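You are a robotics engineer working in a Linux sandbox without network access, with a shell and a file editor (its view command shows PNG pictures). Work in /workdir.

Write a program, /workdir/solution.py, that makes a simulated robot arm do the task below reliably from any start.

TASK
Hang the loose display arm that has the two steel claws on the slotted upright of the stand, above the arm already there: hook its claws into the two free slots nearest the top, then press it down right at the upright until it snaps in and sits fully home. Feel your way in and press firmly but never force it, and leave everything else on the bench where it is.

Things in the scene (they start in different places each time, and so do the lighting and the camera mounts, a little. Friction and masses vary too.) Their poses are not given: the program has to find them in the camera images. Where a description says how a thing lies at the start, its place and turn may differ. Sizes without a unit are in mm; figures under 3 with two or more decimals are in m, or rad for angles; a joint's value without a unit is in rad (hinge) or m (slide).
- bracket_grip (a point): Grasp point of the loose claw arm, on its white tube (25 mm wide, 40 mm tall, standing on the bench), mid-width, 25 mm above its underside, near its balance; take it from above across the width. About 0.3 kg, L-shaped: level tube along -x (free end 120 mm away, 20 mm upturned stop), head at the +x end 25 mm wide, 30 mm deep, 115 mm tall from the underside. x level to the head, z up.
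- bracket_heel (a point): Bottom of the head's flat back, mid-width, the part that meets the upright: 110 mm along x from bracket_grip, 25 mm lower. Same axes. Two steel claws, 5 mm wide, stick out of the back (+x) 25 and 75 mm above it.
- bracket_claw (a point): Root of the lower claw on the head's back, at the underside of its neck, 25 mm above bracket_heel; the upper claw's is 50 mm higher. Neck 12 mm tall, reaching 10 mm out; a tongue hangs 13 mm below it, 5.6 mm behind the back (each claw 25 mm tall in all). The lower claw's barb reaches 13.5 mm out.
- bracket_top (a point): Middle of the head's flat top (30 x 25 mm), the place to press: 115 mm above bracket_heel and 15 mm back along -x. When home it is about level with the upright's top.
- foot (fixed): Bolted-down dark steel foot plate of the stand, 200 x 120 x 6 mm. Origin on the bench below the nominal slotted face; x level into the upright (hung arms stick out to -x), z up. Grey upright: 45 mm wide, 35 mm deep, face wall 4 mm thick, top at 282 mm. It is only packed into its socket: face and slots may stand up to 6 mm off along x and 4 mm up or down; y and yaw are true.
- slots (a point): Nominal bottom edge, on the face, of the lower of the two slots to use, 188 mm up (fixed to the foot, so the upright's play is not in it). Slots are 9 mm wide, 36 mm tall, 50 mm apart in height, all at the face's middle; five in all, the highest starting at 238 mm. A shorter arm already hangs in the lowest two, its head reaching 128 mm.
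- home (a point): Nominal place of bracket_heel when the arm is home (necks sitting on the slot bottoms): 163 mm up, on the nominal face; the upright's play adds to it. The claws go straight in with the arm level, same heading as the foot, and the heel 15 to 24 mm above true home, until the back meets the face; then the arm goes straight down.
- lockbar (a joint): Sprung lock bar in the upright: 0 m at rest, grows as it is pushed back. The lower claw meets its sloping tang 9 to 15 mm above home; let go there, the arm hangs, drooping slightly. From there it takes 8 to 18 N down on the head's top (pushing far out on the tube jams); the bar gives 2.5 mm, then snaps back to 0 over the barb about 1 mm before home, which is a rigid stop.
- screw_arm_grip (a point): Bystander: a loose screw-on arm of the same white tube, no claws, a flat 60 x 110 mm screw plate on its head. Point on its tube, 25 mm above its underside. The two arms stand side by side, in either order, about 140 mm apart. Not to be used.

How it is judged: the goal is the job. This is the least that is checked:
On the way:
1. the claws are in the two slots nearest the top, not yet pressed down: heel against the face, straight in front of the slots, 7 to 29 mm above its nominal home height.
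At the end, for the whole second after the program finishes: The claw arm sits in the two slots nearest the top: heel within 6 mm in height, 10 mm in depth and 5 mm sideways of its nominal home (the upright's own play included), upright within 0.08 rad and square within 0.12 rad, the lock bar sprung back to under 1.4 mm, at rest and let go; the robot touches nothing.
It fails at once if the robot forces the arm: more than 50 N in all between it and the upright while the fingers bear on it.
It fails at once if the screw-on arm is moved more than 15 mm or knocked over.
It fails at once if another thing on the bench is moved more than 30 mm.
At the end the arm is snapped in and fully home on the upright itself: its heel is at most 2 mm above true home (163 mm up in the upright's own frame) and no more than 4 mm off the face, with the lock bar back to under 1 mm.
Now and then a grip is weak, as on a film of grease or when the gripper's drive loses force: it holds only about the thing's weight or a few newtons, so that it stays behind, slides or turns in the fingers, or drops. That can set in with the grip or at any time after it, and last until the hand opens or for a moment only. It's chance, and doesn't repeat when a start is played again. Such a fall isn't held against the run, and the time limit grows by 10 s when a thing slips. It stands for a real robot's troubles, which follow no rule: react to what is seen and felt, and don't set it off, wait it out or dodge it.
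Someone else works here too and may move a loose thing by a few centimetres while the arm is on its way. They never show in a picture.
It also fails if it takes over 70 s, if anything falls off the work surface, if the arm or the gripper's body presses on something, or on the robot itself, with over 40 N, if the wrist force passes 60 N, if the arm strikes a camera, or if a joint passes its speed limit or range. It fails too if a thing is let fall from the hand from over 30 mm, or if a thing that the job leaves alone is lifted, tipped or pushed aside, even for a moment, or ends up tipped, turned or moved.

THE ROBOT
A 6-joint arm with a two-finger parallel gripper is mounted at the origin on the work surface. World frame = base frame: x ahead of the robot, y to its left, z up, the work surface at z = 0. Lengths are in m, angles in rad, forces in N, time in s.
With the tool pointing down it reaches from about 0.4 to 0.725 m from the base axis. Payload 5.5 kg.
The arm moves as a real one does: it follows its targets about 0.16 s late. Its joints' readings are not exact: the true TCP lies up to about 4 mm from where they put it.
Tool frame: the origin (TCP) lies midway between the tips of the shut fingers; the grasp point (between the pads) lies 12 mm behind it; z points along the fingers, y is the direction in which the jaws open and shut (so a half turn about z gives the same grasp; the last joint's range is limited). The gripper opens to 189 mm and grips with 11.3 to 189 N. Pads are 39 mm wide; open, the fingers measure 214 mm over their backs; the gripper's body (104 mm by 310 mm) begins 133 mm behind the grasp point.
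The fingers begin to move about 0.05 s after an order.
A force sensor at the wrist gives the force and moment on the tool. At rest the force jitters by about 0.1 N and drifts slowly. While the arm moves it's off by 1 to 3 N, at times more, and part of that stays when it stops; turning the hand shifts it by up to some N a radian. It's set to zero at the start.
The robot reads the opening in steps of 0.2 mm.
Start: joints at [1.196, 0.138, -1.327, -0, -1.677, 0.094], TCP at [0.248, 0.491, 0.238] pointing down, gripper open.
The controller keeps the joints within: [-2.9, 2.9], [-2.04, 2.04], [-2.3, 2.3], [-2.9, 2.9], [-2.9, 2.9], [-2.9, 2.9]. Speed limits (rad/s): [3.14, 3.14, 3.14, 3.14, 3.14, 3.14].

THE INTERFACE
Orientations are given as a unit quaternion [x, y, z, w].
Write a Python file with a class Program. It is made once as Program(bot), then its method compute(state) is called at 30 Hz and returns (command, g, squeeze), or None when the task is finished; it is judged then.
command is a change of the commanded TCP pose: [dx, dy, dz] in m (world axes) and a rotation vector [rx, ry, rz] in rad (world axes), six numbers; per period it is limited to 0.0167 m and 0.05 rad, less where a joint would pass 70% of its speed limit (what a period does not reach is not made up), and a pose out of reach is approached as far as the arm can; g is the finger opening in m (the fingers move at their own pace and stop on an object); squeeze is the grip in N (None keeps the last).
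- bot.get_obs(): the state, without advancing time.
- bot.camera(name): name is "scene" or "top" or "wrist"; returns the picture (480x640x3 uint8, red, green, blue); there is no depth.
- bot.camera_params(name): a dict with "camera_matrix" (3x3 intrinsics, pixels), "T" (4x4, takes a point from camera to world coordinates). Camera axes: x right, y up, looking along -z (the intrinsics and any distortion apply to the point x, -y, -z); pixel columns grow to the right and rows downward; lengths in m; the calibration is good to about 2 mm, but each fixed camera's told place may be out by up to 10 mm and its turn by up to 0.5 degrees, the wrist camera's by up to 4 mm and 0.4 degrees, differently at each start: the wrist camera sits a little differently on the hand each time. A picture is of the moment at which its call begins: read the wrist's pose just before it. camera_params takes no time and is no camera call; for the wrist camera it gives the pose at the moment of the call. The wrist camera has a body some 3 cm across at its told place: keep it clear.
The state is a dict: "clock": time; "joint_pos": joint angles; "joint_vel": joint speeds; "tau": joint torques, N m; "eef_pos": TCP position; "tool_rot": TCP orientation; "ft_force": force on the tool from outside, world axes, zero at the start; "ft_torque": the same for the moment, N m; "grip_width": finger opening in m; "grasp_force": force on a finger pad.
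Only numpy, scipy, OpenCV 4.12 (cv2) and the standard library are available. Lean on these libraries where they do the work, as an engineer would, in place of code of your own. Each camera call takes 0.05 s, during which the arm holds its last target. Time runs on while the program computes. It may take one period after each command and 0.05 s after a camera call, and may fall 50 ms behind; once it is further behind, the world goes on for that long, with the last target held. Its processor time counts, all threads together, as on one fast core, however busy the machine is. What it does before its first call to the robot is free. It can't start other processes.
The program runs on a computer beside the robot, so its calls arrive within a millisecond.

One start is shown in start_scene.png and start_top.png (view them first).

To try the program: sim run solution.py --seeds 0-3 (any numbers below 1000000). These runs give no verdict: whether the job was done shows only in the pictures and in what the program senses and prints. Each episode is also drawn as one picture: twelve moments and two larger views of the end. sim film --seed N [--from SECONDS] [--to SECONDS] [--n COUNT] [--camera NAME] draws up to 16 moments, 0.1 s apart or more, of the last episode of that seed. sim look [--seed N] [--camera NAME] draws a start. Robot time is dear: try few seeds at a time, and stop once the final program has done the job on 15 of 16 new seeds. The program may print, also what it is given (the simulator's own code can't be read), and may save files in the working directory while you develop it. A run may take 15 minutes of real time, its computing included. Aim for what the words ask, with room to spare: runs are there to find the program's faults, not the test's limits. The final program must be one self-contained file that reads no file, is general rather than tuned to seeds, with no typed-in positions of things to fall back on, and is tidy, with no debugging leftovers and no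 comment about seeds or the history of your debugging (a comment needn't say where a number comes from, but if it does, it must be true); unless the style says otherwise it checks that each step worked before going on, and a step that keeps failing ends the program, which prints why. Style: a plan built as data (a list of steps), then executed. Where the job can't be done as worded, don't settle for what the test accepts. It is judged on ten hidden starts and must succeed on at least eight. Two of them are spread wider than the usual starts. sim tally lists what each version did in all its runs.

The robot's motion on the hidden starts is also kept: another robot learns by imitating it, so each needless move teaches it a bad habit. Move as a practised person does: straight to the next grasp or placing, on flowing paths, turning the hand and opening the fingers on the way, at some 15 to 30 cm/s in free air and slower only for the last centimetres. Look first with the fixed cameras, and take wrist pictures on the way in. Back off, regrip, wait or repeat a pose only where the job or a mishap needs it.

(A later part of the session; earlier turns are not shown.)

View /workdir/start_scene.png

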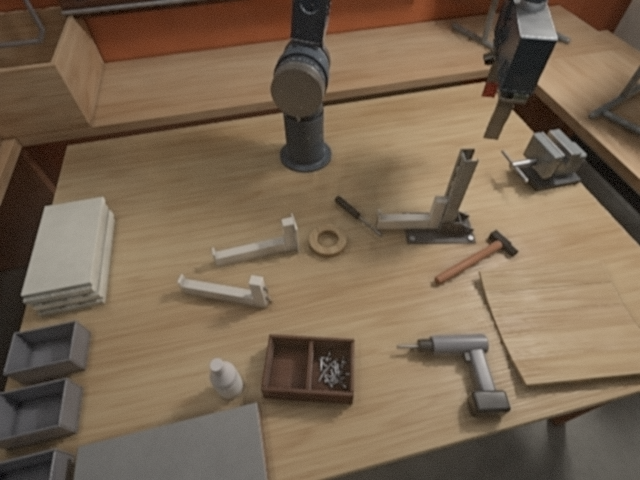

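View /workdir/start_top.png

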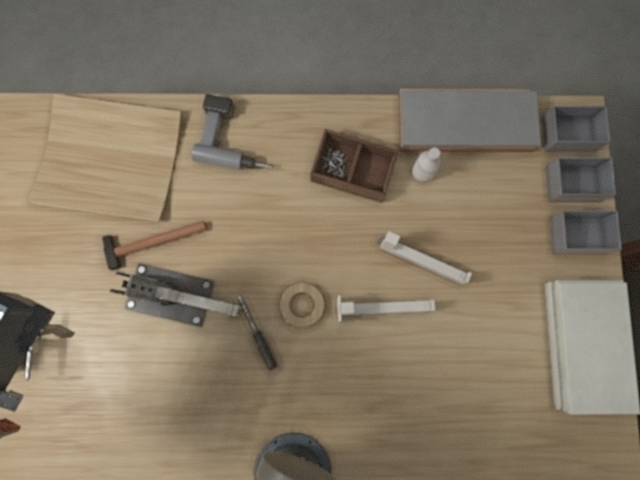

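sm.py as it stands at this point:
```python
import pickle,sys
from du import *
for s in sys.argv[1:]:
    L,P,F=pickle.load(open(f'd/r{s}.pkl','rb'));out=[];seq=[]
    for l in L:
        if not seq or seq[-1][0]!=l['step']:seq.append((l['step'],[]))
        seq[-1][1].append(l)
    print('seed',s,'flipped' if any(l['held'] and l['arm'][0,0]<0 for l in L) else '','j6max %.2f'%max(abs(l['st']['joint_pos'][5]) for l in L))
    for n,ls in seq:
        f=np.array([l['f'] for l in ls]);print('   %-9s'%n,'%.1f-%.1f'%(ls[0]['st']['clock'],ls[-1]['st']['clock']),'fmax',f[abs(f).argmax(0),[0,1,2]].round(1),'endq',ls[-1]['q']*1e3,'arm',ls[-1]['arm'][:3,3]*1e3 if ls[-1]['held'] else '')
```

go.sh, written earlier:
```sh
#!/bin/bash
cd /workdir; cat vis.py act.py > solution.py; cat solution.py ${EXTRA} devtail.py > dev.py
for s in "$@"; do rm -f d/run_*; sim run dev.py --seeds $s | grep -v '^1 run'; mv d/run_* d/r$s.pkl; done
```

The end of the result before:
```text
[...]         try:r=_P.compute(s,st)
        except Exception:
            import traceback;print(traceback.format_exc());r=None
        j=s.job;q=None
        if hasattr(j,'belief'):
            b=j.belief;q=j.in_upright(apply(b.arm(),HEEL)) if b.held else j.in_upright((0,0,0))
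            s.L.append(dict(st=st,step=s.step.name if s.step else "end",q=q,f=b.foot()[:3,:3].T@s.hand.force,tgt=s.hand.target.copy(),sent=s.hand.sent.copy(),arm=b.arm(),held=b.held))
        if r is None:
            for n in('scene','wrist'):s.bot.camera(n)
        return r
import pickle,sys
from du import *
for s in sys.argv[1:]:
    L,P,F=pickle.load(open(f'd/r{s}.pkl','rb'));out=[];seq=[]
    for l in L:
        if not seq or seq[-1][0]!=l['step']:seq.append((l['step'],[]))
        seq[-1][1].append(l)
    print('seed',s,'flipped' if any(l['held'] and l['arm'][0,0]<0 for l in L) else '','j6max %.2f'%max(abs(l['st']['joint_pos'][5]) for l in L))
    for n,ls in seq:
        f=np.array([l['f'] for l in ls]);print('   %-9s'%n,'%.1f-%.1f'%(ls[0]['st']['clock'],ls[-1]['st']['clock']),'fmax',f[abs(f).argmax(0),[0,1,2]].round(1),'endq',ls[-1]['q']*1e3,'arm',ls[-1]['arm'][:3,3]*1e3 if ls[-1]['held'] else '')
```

```bash
cd /workdir && sed -n 330,378p act.py; cat lg.py; sim tally | tail -20
```

```bash
cd /workdir && ./go.sh 3 7; python3 sm.py 3 7
```

```text
        yield from self.belief.lock_on(fingers, ("left", "right"), Belief.MOUNT.start + 1, (0, -0.003, 0.003))

    def way_past_stand(self, goal, goal_yaw):
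        """Waypoints that keep over the upright and give the wrist camera a good look at it."""
        start, foot = self.hand.target, self.belief.foot()[:3, 3]
        yaw = start[3] + np.clip(0.35 * (goal_yaw - start[3]), -0.7, 0.4)
        passing = np.r_[apply(frame(foot, yaw), (-0.1, 0.06, OVER_STAND)), yaw, 0, 0]
        passing[:2] = unit(passing[:2]) * np.clip(norm(passing[:2]), INNER_RADIUS, 0.66)
        if (start - passing)[:2] @ (goal[:2] - passing[:2]) > 0:
            return []
        rising = start + 0.45 * (passing - start)
        rising[2] = OVER_STAND
        return [(rising, 0.07), (passing, 0.09)]

    def reach(self):
        """Come down around the tube, but no lower than its top unless the latest picture shows it."""
        hand, belief = self.hand, self.belief
        if stands(belief.arm()):
            self.choose_grasp()
        grasp = self.hand_pose(belief.arm() @ self.grasp, self.grasp_yaw)
        near = span((grasp - hand.target) * [1, 1, 0, 1, 1, 1]) < 0.04
        way = [] if near else self.way_past_stand(grasp, self.grasp_yaw)
        hover = min(0.06, max(0.0, hand.target[2] - grasp[2]))

        def route():
            grasp = self.hand_pose(belief.arm() @ self.grasp, self.grasp_yaw)
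            above = [] if near else [(shifted(grasp, OVER_CLUTTER * UP), 0.06)]
            if not self.arm_seen:
                return way + above + [(shifted(grasp, hover * UP), 0.0)] * 2
            return way + above + [(shifted(grasp, hover * UP), 0.02), (grasp, 0.001)]

        hand.opening, self.arm_seen = OPEN if stands(belief.arm()) else OPEN + 0.015, False
        self.eye = self.watch(self.look_on_the_way, 0.25)
        deadline = hand.clock + 12
        for _ in hand.travel(route):
            if not self.arm_seen and hand.target[2] < 0.09:
                deadline = min(deadline, hand.clock + 1.5)
            if hand.clock > deadline:
                raise Lost("the wrist camera does not find the claw arm")
            if norm(hand.forces[-1]) > 20:
                hand.hold()
                raise Lost("the fingers have run into something")
            yield

    def close_on(self, width, squeeze):
        hand = self.hand
        yield from hand.settle(0.008)
        hand.opening, hand.squeeze = 0.0, squeeze
        firm = yield from hand.wait(lambda: hand.state["grasp_force"] > 0.97 * squeeze, 0.7)
import pickle,sys
from du import *
L,P,F=pickle.load(open(f'd/r{sys.argv[1]}.pkl','rb'))
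steps=sys.argv[2].split(',') if len(sys.argv)>2 else [];ev=int(sys.argv[3]) if len(sys.argv)>3 else 1
if 'fits' in steps:
  for n,t,f,x,g in F:
    b=Belief(g[0]);b.arm_guess=g[1];b.x=x;print(n,'%.2f'%t,fm(f),'mnt',x[:7]*1e3,'sag',x[10:11]*1e3,'up',b.upright()[:3,3]*1e3,'%.2f'%np.degrees(heading(b.foot())),x[b.PLAY]*1e3,'arm',b.arm()[:3,3]*1e3,x[28:]*1e3)
last=None
for i,l in enumerate(L):
    st=l['st']
    if l['step']!=last or (l['step'] in steps and i%ev==0):
        print('%.2f %-8s'%(st['clock'],l['step']),'q',l['q']*1e3,'f',l['f'].round(1),'lead',((l['sent'][:3]-st['eef_pos'])*1e3).round(1),'tq',st['ft_torque'],'w %.1f g %.0f'%(st['grip_width']*1e3,st['grasp_force']))
    last=l['step']
version 1, cap.py: 1 runs, on seeds 0; peak wrist force 0 N, highest fall 0 mm, largest shift of a thing to be left alone 0 mm
version 2, cap.py: 11 runs, on seeds 1-11; peak wrist force 0 N, highest fall 0 mm, largest shift of a thing to be left alone 0 mm
version 3, ex.py: 1 runs, on seeds 4; peak wrist force 8 N, highest fall 0 mm, largest shift of a thing to be left alone 0 mm
version 4, dev.py: 1 runs, on seeds 4; peak wrist force 21 N, highest fall 6 mm, largest shift of a thing to be left alone 0 mm
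version 5, dev.py: 4 runs, on seeds 0-1,3,10; peak wrist force 73 N, highest fall 2 mm, largest shift of a thing to be left alone 0 mm
version 6, dev.py: 1 runs, on seeds 3; peak wrist force 15 N, highest fall 0 mm, largest shift of a thing to be left alone 0 mm
version 7, dev.py: 6 runs, on seeds 0,2,5-8; peak wrist force 32 N, highest fall 26 mm, largest shift of a thing to be left alone 0 mm
version 8, dev.py: 4 runs, on seeds 0,2,5-6; peak wrist force 23 N, highest fall 1 mm, largest shift of a thing to be left alone 0 mm
The program as it stands hasn't run.
```

```text
seed 3: ran (15.32 s, 0.31 s of it while the program computed)
  peaks (forces smoothed over 0.04 s; joint_speed as a share of its limit): {'wrist_N': 12.97, 'joint_speed': 0.56}; upsets: ['bracket was moved 25 mm at 3.7 s']
  printed:
    The claw arm is snapped in and home.
seed 3 drawn, picture: /workdir/pics/film_30_3.png
seed 7: ran (26.57 s, 0.28 s of it while the program computed)
  peaks (forces smoothed over 0.04 s; joint_speed as a share of its limit): {'wrist_N': 14.51, 'joint_speed': 0.62}
  printed:
    6.2 s, step 'reach': the wrist camera does not find the claw arm.
    The claw arm is snapped in and home.
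seed 7 drawn, picture: /workdir/pics/film_31_7.png
seed 3 flipped j6max 1.75
   survey    0.0-0.0 fmax [0. 0. 0.] endq [406.91 297.68 238.03] arm 
   reach     0.5-5.2 fmax [-5.5 -2.9  4.8] endq [-439.47  -25.03   18.07] arm 
   grip      5.3-5.5 fmax [-1.  -0.3 -0.9] endq [-439.92  -24.89   13.35] arm 
   carry     5.5-7.8 fmax [ -4.   -3.  -11.1] endq [-83.45   1.2  210.94] arm [-0.32  0.05 14.67]
   insert    7.9-10.0 fmax [-2.6 -0.7  1.7] endq [ -1.34  -0.1  181.48] arm [-0.32  0.05 14.62]
   lower     10.0-10.7 fmax [-5.4  0.5  4.7] endq [ -0.39  -0.27 172.28] arm [-0.32  0.05 14.62]
   let go    10.8-11.9 fmax [-5.5  1.6  7.3] endq [-38.56   0.5  302.39] arm 
   press     11.9-13.4 fmax [-1.4  1.4 10.3] endq [-25.28  -0.06 275.4 ] arm 
   withdraw  13.5-13.9 fmax [-1.9  2.2 15. ] endq [-25.32   0.31 298.27] arm 
   end       13.9-13.9 fmax [-0.4 -0.1  0.5] endq [-25.3    0.17 299.85] arm 
seed 7 flipped j6max 2.17
   survey    0.0-0.0 fmax [0. 0. 0.] endq [223.52 227.64 238.03] arm 
   reach     0.3-6.1 fmax [-5.7 -3.4  4.3] endq [-686.74  -86.41   31.14] arm 
   search    6.2-11.0 fmax [-4.8 -5.1  6.5] endq [167.32 213.81 331.89] arm 
   reach     11.0-16.0 fmax [-5.6  2.1  5.1] endq [-688.52  -83.22   17.81] arm 
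   grip      16.0-16.2 fmax [-0.7  0.4 -0.5] endq [-688.74  -82.68   13.31] arm 
   carry     16.2-19.2 fmax [  5.6  -4.  -10.4] endq [-92.09   4.02 211.27] arm [-0.8   0.01 14.74]
   insert    19.2-21.4 fmax [-3.5  1.6  1.8] endq [ -1.29  -0.04 181.47] arm [-0.85  0.01 14.53]
   lower     21.4-22.1 fmax [-5.5 -0.4  4.7] endq [ -0.39   0.01 172.21] arm [-0.85  0.01 14.53]
   let go    22.2-23.3 fmax [-5.6  1.4  6.7] endq [-40.04   1.2  300.15] arm 
   press     23.3-24.7 fmax [ 3.2  1.2 10.2] endq [-25.42  -0.16 275.65] arm 
   withdraw  24.7-25.1 fmax [-3.1  1.9 16.2] endq [-25.62   0.16 298.26] arm 
   end       25.2-25.2 fmax [-0.7  0.2  0.1] endq [-25.54   0.05 299.88] arm
```

```bash
cd /workdir && python3 lg.py 7 fits | cut -c1-260 | head -50; cat ov.py du.py
```

```text
2 0.30 {'left': 1.0, 'right': 1.0} mnt [ 0.32 -0.81 -1.19 -0.25 -0.33 -2.54  0.82] sag [0.] up [476. 267.   0.] 90.00 [0. 0.] arm [ 546. -419.    0.] [0. 0. 0.]
3 1.05 {'foot': 0.94, 'upright': 0.75} mnt [-0.07 -1.48 -1.3   2.39 -1.69 -2.52  0.07] sag [-0.04] up [476.87 268.57   0.88] 88.48 [5.59 0.88] arm [ 546. -419.    0.] [0. 0. 0.]
4 1.27 {'foot': 0.88, 'upright': 0.72} mnt [ 0.03 -1.6  -1.34  2.9  -1.33 -2.5  -0.12] sag [0.1] up [476.69 269.16   1.03] 88.43 [5.63 1.03] arm [ 546. -419.    0.] [0. 0. 0.]
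5 1.52 {'foot': 0.9, 'upright': 0.72} mnt [ 0.16 -1.66 -1.4   3.12 -0.89 -2.49 -0.42] sag [0.24] up [476.36 269.93   1.32] 88.41 [5.72 1.32] arm [ 546. -419.    0.] [0. 0. 0.]
6 1.77 {'foot': 0.88, 'upright': 0.95} mnt [ 0.32 -1.8  -1.5   3.7  -0.31 -2.45 -0.87] sag [0.53] up [476.33 270.51   1.72] 88.40 [5.59 1.72] arm [ 546. -419.    0.] [0. 0. 0.]
7 2.02 {'foot': 0.97, 'upright': 0.96} mnt [ 0.34 -1.88 -1.53  4.02 -0.26 -2.43 -1.03] sag [0.74] up [476.37 270.78   1.81] 88.40 [5.48 1.81] arm [ 546. -419.    0.] [0. 0. 0.]
8 3.03 {'arm': 0.93} mnt [ 0.36 -1.87 -1.59  3.99 -0.2  -2.42 -1.28] sag [0.54] up [476.35 270.78   1.73] 88.41 [5.46 1.73] arm [ 539.59 -419.65    0.  ] [-0.    0.   -4.12]
9 3.25 {'arm': 0.82} mnt [ 0.36 -1.87 -1.62  3.99 -0.19 -2.42 -1.4 ] sag [0.47] up [476.37 270.81   1.69] 88.41 [5.45 1.69] arm [ 539.86 -419.69    0.  ] [-0.    0.   -0.33]
10 3.50 {'arm': 0.87} mnt [ 0.38 -1.87 -1.6   3.99 -0.13 -2.4  -1.31] sag [0.43] up [476.4  270.88   1.69] 88.41 [5.41 1.69] arm [ 539.93 -419.53    0.  ] [-0.    0.    0.69]
11 3.75 {'arm': 0.82} mnt [ 0.4  -1.87 -1.54  3.98 -0.04 -2.37 -1.09] sag [0.34] up [476.46 271.02   1.7 ] 88.42 [5.36 1.7 ] arm [ 539.96 -419.25    0.01] [-0.    0.    0.87]
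12 4.00 {'arm': 0.79} mnt [ 0.42 -1.86 -1.51  3.96  0.02 -2.35 -0.95] sag [0.21] up [476.51 271.14   1.71] 88.43 [5.32 1.71] arm [ 539.95 -419.03    0.01] [0.   0.   0.99]
13 4.28 {'arm': 0.51} mnt [ 0.42 -1.86 -1.51  3.96  0.02 -2.35 -0.95] sag [0.21] up [476.51 271.14   1.71] 88.43 [5.32 1.71] arm [ 539.95 -419.03    0.01] [0.   0.   0.99]
13 4.38 {'arm': 0.35} mnt [ 0.42 -1.86 -1.51  3.96  0.02 -2.35 -0.95] sag [0.21] up [476.51 271.14   1.71] 88.43 [5.32 1.71] arm [ 551.95 -415.03    0.01] [0. 0. 0.]
13 4.45 {'arm': 0.02} mnt [ 0.42 -1.86 -1.51  3.96  0.02 -2.35 -0.95] sag [0.21] up [476.51 271.14   1.71] 88.43 [5.32 1.71] arm [ 556.62 -413.25    0.01] [0. 0. 0.]
13 4.52 {'arm': 0.36} mnt [ 0.42 -1.86 -1.51  3.96  0.02 -2.35 -0.95] sag [0.21] up [476.51 271.14   1.71] 88.43 [5.32 1.71] arm [ 547.28 -416.82    0.01] [0. 0. 0.]
14 4.70 {'arm': 0.59} mnt [ 0.42 -1.86 -1.51  3.96  0.02 -2.35 -0.95] sag [0.21] up [476.51 271.14   1.71] 88.43 [5.32 1.71] arm [ 551.95 -415.03    0.01] [0. 0. 0.]
14 4.77 {'arm': 0.07} mnt [ 0.42 -1.86 -1.51  3.96  0.02 -2.35 -0.95] sag [0.21] up [476.51 271.14   1.71] 88.43 [5.32 1.71] arm [ 556.62 -413.25    0.01] [0. 0. 0.]
14 4.83 {'arm': 0.59} mnt [ 0.42 -1.86 -1.51  3.96  0.02 -2.35 -0.95] sag [0.21] up [476.51 271.14   1.71] 88.43 [5.32 1.71] arm [ 547.28 -416.82    0.01] [0. 0. 0.]
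15 5.02 {'arm': 0.57} mnt [ 0.42 -1.86 -1.51  3.96  0.02 -2.35 -0.95] sag [0.21] up [476.51 271.14   1.71] 88.43 [5.32 1.71] arm [ 551.95 -415.03    0.01] [0. 0. 0.]
15 5.08 {'arm': 0.0} mnt [ 0.42 -1.86 -1.51  3.96  0.02 -2.35 -0.95] sag [0.21] up [476.51 271.14   1.71] 88.43 [5.32 1.71] arm [ 556.62 -413.25    0.01] [0. 0. 0.]
15 5.15 {'arm': 0.57} mnt [ 0.42 -1.86 -1.51  3.96  0.02 -2.35 -0.95] sag [0.21] up [476.51 271.14   1.71] 88.43 [5.32 1.71] arm [ 547.28 -416.82    0.01] [0. 0. 0.]
16 5.33 {'arm': 0.61} mnt [ 0.43 -1.86 -1.46  3.95  0.04 -2.33 -0.76] sag [0.43] up [476.49 271.17   1.74] 88.44 [5.31 1.74] arm [ 545.89 -417.16    0.01] [-0.   -0.    3.64]
16 5.40 {'arm': 0.0} mnt [ 0.42 -1.86 -1.51  3.96  0.02 -2.35 -0.95] sag [0.21] up [476.51 271.14   1.71] 88.43 [5.32 1.71] arm [ 556.62 -413.25    0.01] [0. 0. 0.]
16 5.47 {'arm': 0.61} mnt [ 0.43 -1.86 -1.46  3.95  0.05 -2.34 -0.77] sag [0.43] up [476.52 271.16   1.74] 88.43 [5.31 1.74] arm [ 545.84 -417.19    0.01] [-0.   -0.    3.71]
17 5.62 {'arm': 0.61} mnt [ 0.44 -1.86 -1.43  3.94  0.07 -2.33 -0.65] sag [0.58] up [476.5  271.18   1.75] 88.44 [5.31 1.75] arm [ 546.   -417.14    0.  ] [-0.   -0.    3.92]
18 5.87 {'arm': 0.57} mnt [ 0.44 -1.86 -1.43  3.94  0.07 -2.33 -0.65] sag [0.58] up [476.5  271.18   1.75] 88.44 [5.31 1.75] arm [ 546.   -417.14    0.  ] [-0.   -0.    3.92]
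18 5.97 {'arm': 0.61} mnt [ 0.44 -1.85 -1.41  3.91  0.08 -2.33 -0.56] sag [0.71] up [476.51 271.2    1.76] 88.43 [5.31 1.76] arm [ 546.11 -417.09    0.  ] [-0.   -0.   -1.64]
18 6.03 {'arm': 0.61} mnt [ 0.44 -1.85 -1.4   3.91  0.07 -2.31 -0.55] sag [0.72] up [476.49 271.2    1.77] 88.44 [5.31 1.77] arm [ 546.17 -417.07    0.  ] [-0.    0.   -1.47]
18 6.10 {'arm': 0.98} mnt [ 0.44 -1.85 -1.38  3.93  0.09 -2.32 -0.46] sag [0.78] up [476.51 271.21   1.78] 88.44 [5.31 1.78] arm [ 540.56 -419.24    0.  ] [-0.   -0.   -1.64]
19 6.22 {'arm': 1.0} mnt [ 0.43 -1.86 -1.34  3.96  0.04 -2.32 -0.32] sag [0.87] up [476.52 271.22   1.81] 88.44 [5.32 1.81] arm [ 540.54 -419.28    0.  ] [-0.   -0.   -1.76]
22 13.76 {'arm': 0.9} mnt [ 0.43 -1.86 -1.37  3.95  0.05 -2.32 -0.43] sag [0.84] up [476.51 271.22   1.77] 88.44 [5.31 1.77] arm [ 539.95 -419.78    0.  ] [ -0.     0.   -49.39]
23 13.97 {'arm': 0.87} mnt [ 0.42 -1.85 -1.39  3.93  0.03 -2.32 -0.5 ] sag [0.81] up [476.52 271.22   1.75] 88.44 [5.31 1.75] arm [ 540.05 -419.71    0.  ] [ -0.    0.  -48.9]
24 14.22 {'arm': 0.77} mnt [ 0.42 -1.85 -1.38  3.93  0.03 -2.31 -0.47] sag [0.82] up [476.53 271.25   1.75] 88.44 [5.3  1.75] arm [ 540.12 -419.68    0.  ] [ -0.     0.   -48.17]
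25 14.47 {'arm': 0.88} mnt [ 0.43 -1.85 -1.35  3.93  0.06 -2.29 -0.34] sag [0.84] up [476.56 271.3    1.77] 88.45 [5.28 1.77] arm [ 540.16 -419.55    0.  ] [  0.     0.   -48.51]
26 14.72 {'arm': 0.87} mnt [ 0.44 -1.84 -1.31  3.9   0.1  -2.28 -0.19] sag [0.83] up [476.59 271.37   1.79] 88.45 [5.26 1.79] arm [ 540.17 -419.43    0.01] [  0.    0.  -48.6]
27 14.97 {'arm': 0.77} mnt [ 0.45 -1.82 -1.33  3.8   0.12 -2.27 -0.25] sag [0.81] up [476.61 271.43   1.78] 88.45 [5.25 1.78] arm [ 540.2  -419.42    0.01] [  0.     0.   -47.86]
28 15.22 {'arm': 0.93} mnt [ 0.49 -1.8  -1.39  3.74  0.26 -2.25 -0.5 ] sag [0.9] up [476.66 271.44   1.72] 88.46 [5.22 1.72] arm [ 540.27 -419.48    0.  ] [  0.     0.   -47.58]
29 15.47 {'arm': 0.97} mnt [ 0.52 -1.78 -1.43  3.66  0.36 -2.24 -0.66] sag [0.91] up [476.67 271.49   1.68] 88.46 [5.2  1.68] arm [ 540.3  -419.53    0.  ] [  0.     0.   -46.95]
30 15.72 {'arm': 1.0} mnt [ 0.52 -1.78 -1.43  3.65  0.37 -2.24 -0.64] sag [0.94] up [476.67 271.5    1.68] 88.46 [5.2  1.68] arm [ 540.31 -419.57    0.  ] [  0.     0.   -46.69]
31 15.97 {'arm': 1.0} mnt [ 0.52 -1.81 -1.42  3.76  0.35 -2.24 -0.64] sag [0.94] up [476.67 271.51   1.67] 88.46 [5.21 1.67] arm [ 540.33 -419.6     0.  ] [  0.     0.   -46.58]
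32 16.36 {'arm': 1.0} mnt [ 0.43 -1.82 -1.39  3.83  0.08 -2.18 -0.53] sag [0.96] up [476.65 271.53   1.69] 88.46 [5.2  1.69] arm [-0.58  0.01 14.99] [-0.16 -0.24 -0.05]
33 16.68 {'arm': 1.0} mnt [ 0.42 -1.84 -1.39  3.88  0.05 -2.19 -0.51] sag [0.96] up [476.65 271.53   1.7 ] 88.46 [5.2 1.7] arm [-0.59  0.01 14.97] [-0.19 -0.37 -0.05]
34 16.99 {'arm': 0.93} mnt [ 0.44 -1.85 -1.34  3.94  0.1  -2.23 -0.35] sag [1.01] up [476.67 271.54   1.74] 88.46 [5.2  1.74] arm [-0.57  0.01 15.08] [-0.22 -0.73 -0.01]
35 17.31 {'arm': 0.88} mnt [ 0.45 -1.87 -1.29  4.02  0.14 -2.23 -0.15] sag [1.08] up [476.67 271.55   1.78] 88.46 [5.19 1.78] arm [-0.55  0.   15.2 ] [-0.22 -1.12 -0.01]
36 17.62 {'arm': 0.85} mnt [ 0.44 -1.88 -1.29  4.05  0.08 -2.22 -0.13] sag [1.07] up [476.67 271.54   1.79] 88.46 [5.19 1.79] arm [-0.59 -0.   15.16] [-0.28 -1.16 -0.02]
37 17.94 {'arm': 0.9} mnt [ 0.43 -1.89 -1.27  4.08  0.07 -2.21 -0.09] sag [1.06] up [476.67 271.54   1.8 ] 88.46 [5.2 1.8] arm [-0.63 -0.   15.12] [-0.27 -1.18 -0.03]
38 18.26 {'arm': 0.88} mnt [ 0.42 -1.89 -1.27  4.09  0.04 -2.19 -0.08] sag [1.04] up [476.66 271.53   1.8 ] 88.46 [5.2 1.8] arm [-0.67 -0.   15.04] [-0.28 -1.09 -0.05]
39 18.57 {'arm': 0.95} mnt [ 0.42 -1.9  -1.29  4.12  0.02 -2.22 -0.14] sag [0.99] up [476.66 271.51   1.79] 88.46 [5.2  1.79] arm [-0.73  0.   14.9 ] [-0.28 -0.92 -0.02]
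40 18.89 {'arm': 0.85} mnt [ 0.41 -1.9  -1.31  4.13  0.   -2.22 -0.21] sag [0.95] up [476.66 271.5    1.77] 88.46 [5.21 1.77] arm [-0.77  0.   14.79] [-0.27 -0.79 -0.02]
41 19.21 {'arm': 0.8} mnt [ 0.41 -1.92 -1.3   4.19  0.01 -2.26 -0.21] sag [0.94] up [476.66 271.49   1.78] 88.46 [5.21 1.78] arm [-0.8   0.01 14.74] [-0.28 -1.    0.01]
import pickle,sys
from du import *
L,P,F=pickle.load(open(f'd/r{sys.argv[1]}.pkl','rb'));I=[]
for k in map(int,sys.argv[2].split(',')):
    n,t,f,x,g=[q for q in F if q[0]==k][-1];b=Belief(g[0]);b.arm_guess=g[1];b.held=g[2];b.x=x
    _,st,p,im=P[k if k>2 else 0];v=View(im,p,toolT(st),st['grip_width']);o=overlay(b,v,im,3)
    x0=int(sys.argv[3]) if len(sys.argv)>3 else 170
    I.append(o[:1080,x0*3:x0*3+900]);cv2.putText(I[-1],str(k),(5,30),0,1,(255,255,255),2)
if len(I)%2:I.append(I[0]*0)
cv2.imwrite('d/a.png',np.vstack([np.hstack(I[i:i+2]) for i in range(0,len(I),2)]))
from solution import *
np.set_printoptions(precision=2,suppress=True,linewidth=220)
def run(g):
    try:
        while 1:next(g)
    except StopIteration as e:return e.value
def toolT(st):
    T=np.eye(4);T[:3,:3]=Rotation.from_quat(st['tool_rot']).as_matrix();T[:3,3]=st['eef_pos'];return T
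def overlay(b,v,im,S=4):
    o=cv2.resize(im[...,::-1],None,fx=S,fy=S,interpolation=2);po=b.layout(v,b.x)
    for n in po:
        for q in v.pixels(apply(po[n],b.visible_edges(v,n,po)[0])):cv2.circle(o,tuple(((q+.5)*S).astype(int)),1,(0,255,0),-1)
    return o
def fm(r):return {k:round(float(x),2) for k,x in r.items()}
```

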